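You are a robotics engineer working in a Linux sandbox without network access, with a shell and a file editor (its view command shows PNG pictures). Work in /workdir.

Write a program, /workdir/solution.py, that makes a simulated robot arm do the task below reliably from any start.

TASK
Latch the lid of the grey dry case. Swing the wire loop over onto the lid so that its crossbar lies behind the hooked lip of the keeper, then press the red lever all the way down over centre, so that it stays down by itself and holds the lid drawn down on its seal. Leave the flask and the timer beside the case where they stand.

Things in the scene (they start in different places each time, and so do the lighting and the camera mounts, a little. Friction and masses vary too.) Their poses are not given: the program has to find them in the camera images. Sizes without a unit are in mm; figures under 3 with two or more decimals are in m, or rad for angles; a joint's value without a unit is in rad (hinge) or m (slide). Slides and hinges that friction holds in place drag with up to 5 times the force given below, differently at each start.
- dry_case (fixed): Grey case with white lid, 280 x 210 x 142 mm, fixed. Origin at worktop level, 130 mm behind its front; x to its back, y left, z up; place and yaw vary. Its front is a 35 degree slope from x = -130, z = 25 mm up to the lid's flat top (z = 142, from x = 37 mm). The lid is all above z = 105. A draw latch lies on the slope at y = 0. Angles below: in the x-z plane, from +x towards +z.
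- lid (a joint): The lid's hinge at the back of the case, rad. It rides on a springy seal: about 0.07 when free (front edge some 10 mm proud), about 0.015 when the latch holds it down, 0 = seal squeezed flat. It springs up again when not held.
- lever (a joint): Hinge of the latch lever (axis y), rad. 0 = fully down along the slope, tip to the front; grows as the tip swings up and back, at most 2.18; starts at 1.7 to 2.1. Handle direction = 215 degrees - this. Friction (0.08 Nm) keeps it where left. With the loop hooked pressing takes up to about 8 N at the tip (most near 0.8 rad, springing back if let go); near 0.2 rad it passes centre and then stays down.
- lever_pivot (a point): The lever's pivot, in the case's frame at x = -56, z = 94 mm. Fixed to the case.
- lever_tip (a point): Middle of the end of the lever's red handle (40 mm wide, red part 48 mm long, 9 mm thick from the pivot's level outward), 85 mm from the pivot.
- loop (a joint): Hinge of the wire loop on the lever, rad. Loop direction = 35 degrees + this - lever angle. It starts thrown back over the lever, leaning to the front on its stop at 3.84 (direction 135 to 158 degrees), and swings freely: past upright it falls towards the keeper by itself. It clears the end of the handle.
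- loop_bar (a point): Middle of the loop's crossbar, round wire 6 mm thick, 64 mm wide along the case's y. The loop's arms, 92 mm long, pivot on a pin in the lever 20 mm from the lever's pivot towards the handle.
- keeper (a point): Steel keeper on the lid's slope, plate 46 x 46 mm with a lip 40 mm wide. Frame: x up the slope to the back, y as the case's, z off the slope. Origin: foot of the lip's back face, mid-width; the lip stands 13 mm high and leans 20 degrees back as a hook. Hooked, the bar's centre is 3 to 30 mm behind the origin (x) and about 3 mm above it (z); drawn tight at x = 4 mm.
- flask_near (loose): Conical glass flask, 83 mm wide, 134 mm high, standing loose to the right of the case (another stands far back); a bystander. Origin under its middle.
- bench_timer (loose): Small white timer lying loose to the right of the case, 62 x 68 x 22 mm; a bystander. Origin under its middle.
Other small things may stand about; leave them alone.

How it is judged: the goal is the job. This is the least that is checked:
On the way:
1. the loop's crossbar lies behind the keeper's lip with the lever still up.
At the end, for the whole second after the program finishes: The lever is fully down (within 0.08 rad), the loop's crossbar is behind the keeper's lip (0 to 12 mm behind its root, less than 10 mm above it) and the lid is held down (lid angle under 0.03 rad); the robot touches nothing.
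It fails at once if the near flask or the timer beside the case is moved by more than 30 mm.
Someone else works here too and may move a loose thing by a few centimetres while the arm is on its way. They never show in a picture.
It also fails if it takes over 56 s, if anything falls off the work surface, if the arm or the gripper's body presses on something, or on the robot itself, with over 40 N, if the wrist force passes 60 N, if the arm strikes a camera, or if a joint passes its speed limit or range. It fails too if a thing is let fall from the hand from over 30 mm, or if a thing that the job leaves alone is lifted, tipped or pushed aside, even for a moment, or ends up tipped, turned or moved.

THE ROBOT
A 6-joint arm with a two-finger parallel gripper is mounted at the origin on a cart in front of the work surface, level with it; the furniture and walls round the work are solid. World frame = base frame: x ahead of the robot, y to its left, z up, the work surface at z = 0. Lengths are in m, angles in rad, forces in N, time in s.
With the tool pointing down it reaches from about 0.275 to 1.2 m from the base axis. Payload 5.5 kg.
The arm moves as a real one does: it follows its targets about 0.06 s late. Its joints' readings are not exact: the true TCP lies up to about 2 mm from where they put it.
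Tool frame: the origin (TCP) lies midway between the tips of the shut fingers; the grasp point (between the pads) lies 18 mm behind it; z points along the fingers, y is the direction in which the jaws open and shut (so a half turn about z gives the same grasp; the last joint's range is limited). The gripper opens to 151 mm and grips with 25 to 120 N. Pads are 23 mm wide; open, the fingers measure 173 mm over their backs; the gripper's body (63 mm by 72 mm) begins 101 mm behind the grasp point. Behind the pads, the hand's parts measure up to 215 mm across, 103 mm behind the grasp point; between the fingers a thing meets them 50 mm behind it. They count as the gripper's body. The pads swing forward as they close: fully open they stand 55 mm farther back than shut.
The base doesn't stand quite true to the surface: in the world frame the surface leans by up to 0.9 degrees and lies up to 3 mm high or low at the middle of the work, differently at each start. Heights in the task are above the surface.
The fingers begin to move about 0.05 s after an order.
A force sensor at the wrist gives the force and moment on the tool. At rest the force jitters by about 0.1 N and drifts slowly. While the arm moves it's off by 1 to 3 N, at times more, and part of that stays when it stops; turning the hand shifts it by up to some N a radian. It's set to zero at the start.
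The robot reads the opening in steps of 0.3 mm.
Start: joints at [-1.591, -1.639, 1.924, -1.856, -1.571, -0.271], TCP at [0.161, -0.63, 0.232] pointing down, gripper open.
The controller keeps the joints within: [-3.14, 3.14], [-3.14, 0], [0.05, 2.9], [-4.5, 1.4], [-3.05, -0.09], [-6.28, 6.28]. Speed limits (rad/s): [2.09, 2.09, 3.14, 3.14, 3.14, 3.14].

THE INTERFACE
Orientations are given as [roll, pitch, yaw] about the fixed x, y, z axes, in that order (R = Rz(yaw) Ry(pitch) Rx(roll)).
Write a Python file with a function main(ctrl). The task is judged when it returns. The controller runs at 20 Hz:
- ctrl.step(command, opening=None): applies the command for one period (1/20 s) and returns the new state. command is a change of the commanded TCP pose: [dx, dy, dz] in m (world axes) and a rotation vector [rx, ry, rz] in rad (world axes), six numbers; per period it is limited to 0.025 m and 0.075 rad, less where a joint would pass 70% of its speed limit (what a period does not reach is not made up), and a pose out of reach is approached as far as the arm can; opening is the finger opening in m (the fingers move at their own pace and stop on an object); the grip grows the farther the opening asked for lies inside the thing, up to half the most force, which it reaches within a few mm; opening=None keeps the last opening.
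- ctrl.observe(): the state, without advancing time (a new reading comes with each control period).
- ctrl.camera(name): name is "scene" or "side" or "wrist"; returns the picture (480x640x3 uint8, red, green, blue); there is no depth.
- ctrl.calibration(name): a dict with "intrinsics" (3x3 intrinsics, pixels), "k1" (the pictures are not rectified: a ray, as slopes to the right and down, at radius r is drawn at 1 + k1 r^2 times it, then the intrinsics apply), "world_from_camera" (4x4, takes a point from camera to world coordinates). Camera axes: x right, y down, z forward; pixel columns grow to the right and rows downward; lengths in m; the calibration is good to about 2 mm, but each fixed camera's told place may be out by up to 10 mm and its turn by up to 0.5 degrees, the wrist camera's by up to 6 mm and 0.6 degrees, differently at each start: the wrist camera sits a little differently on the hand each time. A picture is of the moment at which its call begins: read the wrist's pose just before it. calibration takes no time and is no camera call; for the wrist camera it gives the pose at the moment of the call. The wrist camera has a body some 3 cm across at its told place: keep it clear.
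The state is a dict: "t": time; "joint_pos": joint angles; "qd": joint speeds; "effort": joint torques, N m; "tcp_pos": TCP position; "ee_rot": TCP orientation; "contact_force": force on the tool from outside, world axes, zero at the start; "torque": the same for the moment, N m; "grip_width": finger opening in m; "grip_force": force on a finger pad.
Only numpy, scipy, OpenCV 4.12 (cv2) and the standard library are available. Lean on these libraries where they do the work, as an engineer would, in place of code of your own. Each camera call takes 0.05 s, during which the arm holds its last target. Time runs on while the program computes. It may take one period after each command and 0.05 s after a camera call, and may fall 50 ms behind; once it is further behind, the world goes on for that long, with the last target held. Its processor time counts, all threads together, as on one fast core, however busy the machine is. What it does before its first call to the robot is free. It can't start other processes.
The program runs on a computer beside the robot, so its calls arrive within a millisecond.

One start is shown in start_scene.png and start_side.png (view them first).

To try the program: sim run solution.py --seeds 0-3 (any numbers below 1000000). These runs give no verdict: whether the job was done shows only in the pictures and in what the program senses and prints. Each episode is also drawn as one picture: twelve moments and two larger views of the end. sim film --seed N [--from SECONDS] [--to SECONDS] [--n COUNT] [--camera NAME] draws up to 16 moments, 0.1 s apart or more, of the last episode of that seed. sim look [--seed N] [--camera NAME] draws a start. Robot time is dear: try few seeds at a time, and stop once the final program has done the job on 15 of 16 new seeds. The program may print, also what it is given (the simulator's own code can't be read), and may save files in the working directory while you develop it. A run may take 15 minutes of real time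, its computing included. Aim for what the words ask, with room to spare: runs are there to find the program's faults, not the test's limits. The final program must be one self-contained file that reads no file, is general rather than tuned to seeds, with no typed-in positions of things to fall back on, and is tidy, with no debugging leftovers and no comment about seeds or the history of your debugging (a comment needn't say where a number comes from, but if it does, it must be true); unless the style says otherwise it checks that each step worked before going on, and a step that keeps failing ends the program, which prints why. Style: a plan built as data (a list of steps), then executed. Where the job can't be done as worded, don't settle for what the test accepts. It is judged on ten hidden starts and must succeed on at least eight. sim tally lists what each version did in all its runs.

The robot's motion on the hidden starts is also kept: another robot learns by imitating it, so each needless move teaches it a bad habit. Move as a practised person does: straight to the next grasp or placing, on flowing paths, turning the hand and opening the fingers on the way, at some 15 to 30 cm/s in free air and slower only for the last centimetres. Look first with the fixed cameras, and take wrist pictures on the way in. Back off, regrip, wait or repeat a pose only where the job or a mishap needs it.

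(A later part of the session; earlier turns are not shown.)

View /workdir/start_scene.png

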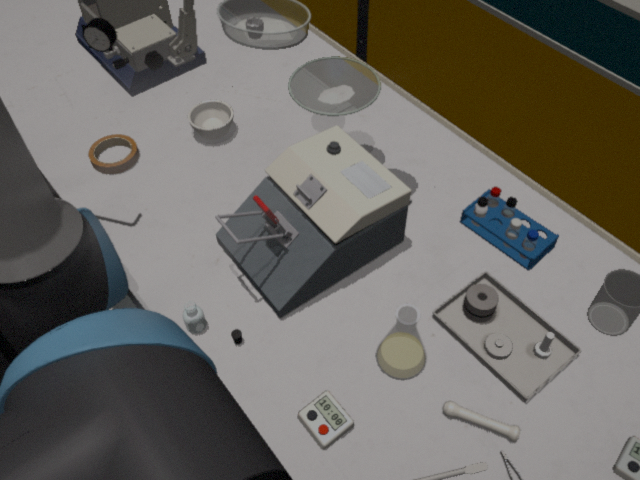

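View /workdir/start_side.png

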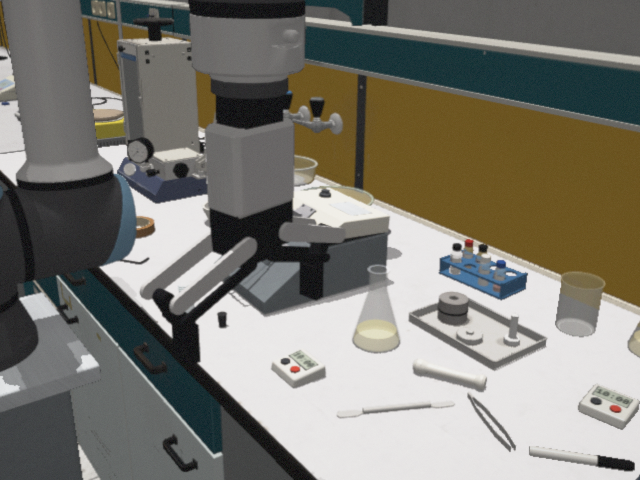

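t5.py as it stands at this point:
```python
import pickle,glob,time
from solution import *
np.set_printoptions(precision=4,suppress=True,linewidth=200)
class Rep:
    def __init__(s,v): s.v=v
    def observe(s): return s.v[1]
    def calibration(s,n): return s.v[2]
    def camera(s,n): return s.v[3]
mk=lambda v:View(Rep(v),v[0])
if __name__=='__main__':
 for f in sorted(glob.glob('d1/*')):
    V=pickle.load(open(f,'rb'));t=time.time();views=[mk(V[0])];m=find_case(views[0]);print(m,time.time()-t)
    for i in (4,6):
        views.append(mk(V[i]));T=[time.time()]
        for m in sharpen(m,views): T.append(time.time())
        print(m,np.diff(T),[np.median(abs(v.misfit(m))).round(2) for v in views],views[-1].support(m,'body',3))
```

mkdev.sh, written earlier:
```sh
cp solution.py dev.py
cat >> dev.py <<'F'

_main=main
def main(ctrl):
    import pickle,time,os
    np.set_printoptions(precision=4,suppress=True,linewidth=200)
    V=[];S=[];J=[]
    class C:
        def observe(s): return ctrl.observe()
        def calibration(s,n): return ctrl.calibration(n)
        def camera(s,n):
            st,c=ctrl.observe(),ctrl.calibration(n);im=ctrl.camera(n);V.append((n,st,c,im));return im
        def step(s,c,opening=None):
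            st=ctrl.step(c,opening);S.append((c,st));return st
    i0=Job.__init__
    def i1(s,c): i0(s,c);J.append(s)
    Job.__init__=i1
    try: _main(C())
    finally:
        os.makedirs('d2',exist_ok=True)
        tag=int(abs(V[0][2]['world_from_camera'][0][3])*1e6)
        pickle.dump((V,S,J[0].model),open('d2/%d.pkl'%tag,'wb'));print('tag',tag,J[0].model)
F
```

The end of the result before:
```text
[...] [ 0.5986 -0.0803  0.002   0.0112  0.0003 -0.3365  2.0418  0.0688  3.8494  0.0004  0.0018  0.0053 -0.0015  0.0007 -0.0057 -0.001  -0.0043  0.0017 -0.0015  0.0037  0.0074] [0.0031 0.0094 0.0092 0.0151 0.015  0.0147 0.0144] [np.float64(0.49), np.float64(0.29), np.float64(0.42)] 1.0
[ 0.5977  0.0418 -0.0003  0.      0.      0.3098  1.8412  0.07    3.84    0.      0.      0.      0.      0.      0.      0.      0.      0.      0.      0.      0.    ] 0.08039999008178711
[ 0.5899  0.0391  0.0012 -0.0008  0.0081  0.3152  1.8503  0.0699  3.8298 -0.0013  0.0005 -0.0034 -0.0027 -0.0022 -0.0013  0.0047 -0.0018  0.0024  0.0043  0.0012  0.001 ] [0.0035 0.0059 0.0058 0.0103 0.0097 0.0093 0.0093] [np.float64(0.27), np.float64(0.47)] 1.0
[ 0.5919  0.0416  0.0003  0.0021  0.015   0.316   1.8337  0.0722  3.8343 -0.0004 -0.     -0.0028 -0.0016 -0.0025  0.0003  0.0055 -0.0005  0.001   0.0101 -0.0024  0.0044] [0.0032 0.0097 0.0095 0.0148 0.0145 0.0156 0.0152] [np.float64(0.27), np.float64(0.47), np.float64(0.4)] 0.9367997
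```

```bash
cd /workdir; sh mkdev.sh; sim run dev.py --seeds 0-1
cat > t6.py <<'E'
from t5 import *
import sys
V,S,m=pickle.load(open(sys.argv[1],'rb'));Ci=np.linalg.inv(case_frame(m))
for i,(c,s) in enumerate(S):
    if i>=int(sys.argv[2]): print('%.2f'%s['t'],(apply(Ci,s['tcp_pos'])*1e3).round(1),'v%.0f'%(np.linalg.norm(c[:3])*2e4),(Ci[:3,:3]@s['contact_force']).round(1))
E
ls -t d2
```

```text
seed 0: ran (9.2 s, 0.05 s of it while the program computed)
  peaks (forces smoothed over 0.04 s; joint_speed as a share of its limit): {'wrist_N': 25.77, 'joint_speed': 0.38}
  printed:
    locate 0.1 [ 0.5994 -0.0785  0.0033  0.      0.     -0.3478  2.052   0.07    3.84  ]
    check_fit 0.1 [ 0.5994 -0.0785  0.0033  0.      0.     -0.3478  2.052   0.07    3.84  ]
    reach 3.5 [ 0.5995 -0.0807  0.0012  0.0091  0.004  -0.3385  2.0298  0.0698  3.8543]
    check_fit 3.5 [ 0.5995 -0.0807  0.0012  0.0091  0.004  -0.3385  2.0298  0.0698  3.8543]
    swing_loop 5.15 [ 0.5995 -0.0807  0.0012  0.0091  0.004  -0.3385  2.0298  0.0698  3.8543]
    loop 23.0 0.7977552
    check_hooked 5.2 [ 0.5995 -0.0807  0.0012  0.0091  0.004  -0.3385  2.0298  0.0698  3.8543]
    press_lever 7.0 [ 0.5995 -0.0807  0.0012  0.0091  0.004  -0.3385  2.0298  0.0698  3.8543]
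    withdraw 7.8 [ 0.5995 -0.0807  0.0012  0.0091  0.004  -0.3385  2.0298  0.0698  3.8543]
    lever -0.007328835047413324 loop (np.float64(0.6632251157578453), np.float32(0.4700421)) lid 0.026000000000000002
    check_latched 7.9 [ 0.5995 -0.0807  0.0012  0.0091  0.004  -0.3385 -0.0073  0.0698  3.8543]
    tag 157097 [ 0.5995 -0.0807  0.0012  0.0091  0.004  -0.3385 -0.0073  0.0698  3.8543  0.0006  0.0013  0.0046 -0.0019  0.0014 -0.0038 -0.0016 -0.0033  0.0011  0.003   0.0065  0.0084]
seed 1: ran (9.3 s)
  peaks (forces smoothed over 0.04 s; joint_speed as a share of its limit): {'wrist_N': 37.49, 'joint_speed': 0.41}
  printed:
    locate 0.05 [ 0.5977  0.0418 -0.0003  0.      0.      0.3098  1.8412  0.07    3.84  ]
    check_fit 0.05 [ 0.5977  0.0418 -0.0003  0.      0.      0.3098  1.8412  0.07    3.84  ]
    reach 3.55 [ 0.5915  0.0417  0.0002 -0.0004  0.0067  0.321   1.8284  0.0678  3.8438]
    check_fit 3.55 [ 0.5915  0.0417  0.0002 -0.0004  0.0067  0.321   1.8284  0.0678  3.8438]
    swing_loop 5.2 [ 0.5915  0.0417  0.0002 -0.0004  0.0067  0.321   1.8284  0.0678  3.8438]
    loop 48.5 0.6608322
    check_hooked 5.25 [ 0.5915  0.0417  0.0002 -0.0004  0.0067  0.321   1.8284  0.0678  3.8438]
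    press_lever 7.1 [ 0.5915  0.0417  0.0002 -0.0004  0.0067  0.321   1.8284  0.0678  3.8438]
    withdraw 7.9 [ 0.5915  0.0417  0.0002 -0.0004  0.0067  0.321   1.8284  0.0678  3.8438]
    lever -0.01163896181925108 loop (np.float64(0.5323254218582705), np.float32(0.38470578)) lid 0.018000000000000002
    check_latched 8.0 [ 0.5915  0.0417  0.0002 -0.0004  0.0067  0.321  -0.0116  0.0678  3.8438]
    tag 186113 [ 0.5915  0.0417  0.0002 -0.0004  0.0067  0.321  -0.0116  0.0678  3.8438 -0.001   0.0008 -0.0021 -0.0011 -0.0026 -0.0052  0.0043 -0.0031  0.0009 -0.0017  0.0029 -0.0012]
seed 0 drawn, picture: /workdir/pics/film_12_0.png
seed 1 drawn, picture: /workdir/pics/film_12_1.png
2 run
186113.pkl
157097.pkl
```

```bash
cd /workdir; python3 t6.py d2/186113.pkl 60; python3 t6.py d2/157097.pkl 97 | head -45; sim film --seed 1 --from 3.4 --to 7.9 --n 16 --camera side
python3 -c "
import pickle,glob,cv2,numpy as np
O=[]
for f in sorted(glob.glob('d2/*')):
  V=pickle.load(open(f,'rb'))[0];O.append(np.hstack([v[3][:360,80:560,::-1] for v in V[1:]]))
cv2.imwrite('m.png',np.vstack(O))"
```

View /workdir/m.png

View /workdir/pics/film_12_1.png

```text
3.20 [-170.9  -25.1  143.1] v112 [ 3.   6.6 -0.1]
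3.25 [-169.8  -21.   139.5] v102 [2.8 7.5 0.1]
3.30 [-168.8  -17.3  136.2] v94 [2.2 7.3 0.4]
3.35 [-168.   -13.8  133. ] v87 [1.1 6.6 0.4]
3.40 [-167.4  -10.6  130.1] v80 [2.2 6.4 1. ]
3.45 [-166.8   -7.6  127.4] v74 [2.1 7.  1.5]
3.50 [-166.4   -4.9  124.9] v68 [1.9 7.  0.5]
3.55 [-166.    -2.4  122.6] v63 [2.2 7.2 0.3]
3.60 [-165.4   -0.3  120.9] v60 [ 0.9  8.1 -2. ]
3.65 [-163.5    0.4  121.5] v60 [ 1.8  7.2 -0.8]
3.70 [-161.     0.3  123.3] v60 [1.8 6.6 0.1]
3.75 [-158.6    0.1  125.4] v60 [3.2 6.6 0.7]
3.80 [-156.5    0.1  127.5] v60 [2.6 6.6 0.7]
3.85 [-154.5    0.1  129.8] v63 [2.5 7.  0. ]
3.90 [-152.9    0.1  132.5] v76 [ 0.1  6.9 -0.5]
3.95 [-151.4    0.2  135.8] v91 [ 0.3  6.8 -1.8]
4.00 [-149.8    0.2  140. ] v108 [ 1.   7.1 -0.8]
4.05 [-147.6    0.1  144.9] v120 [1.9 7.6 0.5]
4.10 [-144.8    0.1  150.1] v120 [1.5 7.  0.4]
4.15 [-141.6    0.   155.3] v120 [2.1 6.3 1.2]
4.20 [-138.1   -0.   160.3] v120 [1.7 6.3 0.7]
4.25 [-134.4   -0.   165. ] v120 [1.8 5.9 0.2]
4.30 [-130.5   -0.   169.5] v120 [3.  6.6 0.4]
4.35 [-126.3   -0.   173.8] v120 [2.7 6.2 1.1]
4.40 [-121.8   -0.   177.9] v120 [1.9 7.2 1.9]
4.45 [-117.    -0.   181.4] v120 [1.7 6.7 1.5]
4.50 [-111.7   -0.1  184.3] v120 [2.5 7.2 1.6]
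4.55 [-106.1   -0.1  186.4] v120 [3.7 6.3 1.8]
4.60 [-100.4   -0.1  188.2] v120 [3.1 6.  1.6]
4.65 [-94.5  -0.1 189.6] v120 [3.3 5.7 1.2]
4.70 [-88.6  -0.1 190.5] v120 [ 3.2  5.5 -0.1]
4.75 [-82.7  -0.1 191. ] v120 [3.3 6.7 1. ]
4.80 [-76.7  -0.  191.2] v119 [2.6 6.6 1. ]
4.85 [-70.9  -0.1 191.1] v103 [4.1 6.6 0.8]
4.90 [-65.7  -0.1 190.6] v78 [4.6 6.8 0.3]
4.95 [-61.6  -0.2 189.8] v66 [4.  6.2 0.5]
5.00 [-58.5  -0.2 188. ] v86 [3.2 6.4 1.9]
5.05 [-56.2  -0.2 184.8] v92 [3.1 6.9 0.8]
5.10 [-54.9  -0.1 180.5] v93 [3.6 7.1 0.3]
5.15 [-54.2  -0.  176. ] v78 [3.4 6.4 0. ]
5.20 [-54.   0. 172.] v65 [ 3.   7.  -0.2]
5.30 [-54.6   0.1 167.9] v60 [4.4 6.7 0.2]
5.35 [-56.5  -0.  167.2] v60 [3.3 6.2 0.3]
5.40 [-59.2  -0.  166.2] v61 [6.7 6.7 0.8]
5.45 [-62.   -0.1 165.5] v80 [6.6 7.5 1.5]
5.50 [-65.8  -0.  164.4] v105 [ 6.9  7.3 -0.1]
5.55 [-70.5  -0.  162.8] v119 [8.  7.1 0.2]
5.60 [-75.8  -0.  160.5] v119 [ 7.   8.2 -0.7]
5.65 [-81.   -0.1 157.8] v119 [ 7.5  7.3 -0.8]
5.70 [-86.   -0.1 154.6] v119 [ 6.1  7.3 -0.3]
5.75 [-90.8  -0.1 151. ] v119 [7.1 8.8 0.3]
5.80 [-95.2  -0.1 147. ] v119 [6.7 7.5 0.6]
5.85 [-99.3  -0.1 142.7] v119 [6.2 7.6 0.9]
5.90 [-103.1   -0.1  138.1] v119 [5.7 8.3 1.1]
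5.95 [-106.4   -0.1  133.2] v119 [6.4 8.3 1.6]
6.00 [-109.2   -0.1  128.1] v119 [6.5 8.  4.9]
6.05 [-111.5   -0.2  122.8] v119 [7.2 8.6 7.3]
6.10 [-113.6   -0.2  117.3] v119 [ 6.5 10.5  7.9]
6.15 [-115.1   -0.2  111.6] v119 [ 6.6 10.6  8.1]
6.20 [-116.3   -0.2  105.8] v119 [ 6.  11.6  8.6]
6.25 [-117.1   -0.2  100. ] v110 [ 3.7 11.2 11.8]
6.30 [-117.5   -0.2   94.6] v88 [5.  9.8 8.1]
6.35 [-117.3   -0.1   90.1] v69 [5.2 8.9 6.4]
6.40 [-117.    -0.1   86.4] v54 [6.1 9.2 6. ]
6.45 [-116.6   -0.1   83.6] v42 [5.3 7.7 4. ]
6.50 [-116.2   -0.1   81.4] v33 [4.6 6.7 2.9]
6.55 [-115.8   -0.1   79.7] v26 [4.4 7.4 3. ]
6.60 [-115.5   -0.1   78.3] v22 [3.9 6.9 1.8]
6.65 [-115.2   -0.1   77.2] v20 [3.7 6.4 1.7]
6.70 [-114.9   -0.1   76.2] v18 [2.8 6.1 1.3]
6.75 [-114.6   -0.1   75.3] v16 [3.5 6.5 1. ]
6.80 [-114.3   -0.1   74.5] v15 [ 3.1  7.  -0.4]
6.85 [-114.1   -0.    73.8] v15 [ 3.2  7.  -0.1]
6.90 [-113.8   -0.    73.1] v15 [ 3.2  6.8 -0.2]
6.95 [-113.5    0.    72.4] v15 [2.9 7.1 0.1]
7.00 [-113.1    0.    71.7] v15 [3.  6.8 0.6]
7.05 [-112.8   -0.1   71.1] v15 [-2.8  8.4 11.4]
7.10 [-112.6   -0.2   70.7] v15 [-13.4  12.6  28.3]
7.15 [-112.4   -0.3   70.6] v12 [-18.4  15.1  35.9]
7.20 [-112.7   -0.3   71. ] v35 [-9.7 11.4 16.8]
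7.25 [-113.1   -0.    72.2] v59 [ 3.4  6.8 -1.4]
7.30 [-113.8    0.1   74.7] v82 [ 2.9  6.  -1.3]
7.35 [-114.9    0.1   78.5] v106 [ 2.2  6.6 -0.6]
7.40 [-116.3    0.1   83.4] v129 [ 2.9  6.1 -0.9]
7.45 [-118.     0.1   89.5] v151 [3.7 6.8 0.2]
7.50 [-120.     0.1   96.6] v155 [3.1 6.2 0.7]
7.55 [-122.     0.1  104.1] v155 [ 2.4  6.1 -0. ]
7.60 [-124.1    0.   111.6] v151 [ 3.   6.8 -0.2]
7.65 [-126.    -0.   118.8] v129 [2.4 6.  0.9]
7.70 [-127.8   -0.1  125.1] v106 [2.6 6.3 1.2]
7.75 [-129.2   -0.1  130.3] v82 [2.3 5.9 1.8]
7.80 [-130.3   -0.2  134.4] v59 [2.4 6.6 1.8]
7.85 [-131.1   -0.2  137.3] v35 [2.6 7.4 0.7]
7.90 [-131.7   -0.2  139.1] v12 [2.8 6.7 0.9]
5.10 [-38.6  -0.  176. ] v73 [-6.5 -4.3 -0.9]
5.15 [-38.7  -0.  172.2] v63 [-6.7 -5.  -1.2]
5.25 [-39.5  -0.1 168.3] v59 [-4.1 -5.  -0. ]
5.30 [-41.6  -0.1 168. ] v59 [-4.7 -4.3 -0.2]
5.35 [-44.4  -0.  167.7] v60 [-5.5 -4.   0.4]
5.40 [-47.2  -0.  167.6] v78 [ 0.1 -3.6 -2.5]
5.45 [-50.9  -0.1 167.3] v103 [ 1.  -4.3 -3.3]
5.50 [-55.8  -0.1 166.7] v118 [ 0.8 -4.8 -2.8]
5.55 [-61.2  -0.1 165.7] v118 [ 0.7 -3.8 -1.4]
5.60 [-66.9  -0.1 164.1] v118 [ 0.6 -4.2 -1.4]
5.65 [-72.3  -0.1 162.1] v118 [ 0.4 -4.6 -0.9]
5.70 [-77.6  -0.1 159.6] v118 [ 1.3 -4.9 -0.5]
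5.75 [-82.7  -0.1 156.8] v118 [ 1.7 -5.1 -0.2]
5.80 [-87.5  -0.1 153.5] v118 [ 1.9 -4.6  0. ]
5.85 [-92.   -0.1 149.8] v118 [ 1.6 -4.8  0.2]
5.90 [-96.3  -0.1 145.8] v118 [ 1.5 -5.8  1.8]
5.95 [-100.2   -0.1  141.5] v118 [ 2.  -4.4  2. ]
6.00 [-103.7   -0.1  136.8] v118 [ 1.4 -3.8  2.7]
6.05 [-106.8   -0.1  131.9] v118 [ 2.  -4.7  4.1]
6.10 [-109.3   -0.2  126.9] v118 [ 1.4 -4.1  7.3]
6.15 [-111.5   -0.2  121.7] v118 [ 0.2 -4.6  9.6]
6.20 [-113.2   -0.2  116.2] v118 [ 0.1 -4.9 10.6]
6.25 [-114.6   -0.2  110.5] v118 [-0.7 -5.3 10.9]
6.30 [-115.6   -0.2  104.7] v117 [-0.7 -5.8 12.1]
6.35 [-116.3   -0.2   99.1] v103 [-2.5 -4.7 14. ]
6.40 [-116.3   -0.2   94. ] v82 [-0.5 -4.4 11.1]
6.45 [-116.2   -0.1   89.8] v64 [ 0.4 -4.   9.9]
6.50 [-115.9   -0.1   86.4] v50 [-2.3 -4.7  8.3]
6.55 [-115.7   -0.1   83.6] v39 [-3.1 -5.1  7.1]
6.60 [-115.4   -0.1   81.4] v31 [-3.6 -4.6  6.3]
6.65 [-115.2   -0.1   79.8] v26 [-3.7 -4.3  5.4]
6.70 [-114.9   -0.1   78.4] v22 [-3.7 -4.   5.4]
6.75 [-114.6   -0.1   77.2] v19 [-4.6 -4.3  4.5]
6.80 [-114.3   -0.1   76.3] v16 [-5.  -4.4  4.1]
6.85 [-114.1   -0.1   75.5] v15 [-4.6 -4.2  4.2]
6.90 [-113.9   -0.1   74.7] v15 [-5.4 -4.3  4.1]
6.95 [-113.6   -0.1   74. ] v15 [-5.4 -4.2  3.7]
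7.00 [-113.3   -0.1   73.4] v15 [-13.8  -3.9  18.2]
7.05 [-113.1   -0.1   73.2] v12 [-20.   -3.8  27.4]
7.10 [-113.3   -0.1   73.7] v35 [-9.9 -3.9  9. ]
7.15 [-114.    -0.1   74.9] v59 [-5.6 -3.6 -0.4]
7.20 [-115.    -0.    77.3] v82 [-5.9 -4.1 -0.9]
7.25 [-116.2   -0.    81.1] v106 [-5.8 -3.9 -1.6]
7.30 [-117.6   -0.    86. ] v129 [-5.5 -4.3 -1.2]
7.35 [-119.4   -0.    92.1] v151 [-4.8 -4.1 -0.2]
picture: /workdir/pics/part_0_1.png
```

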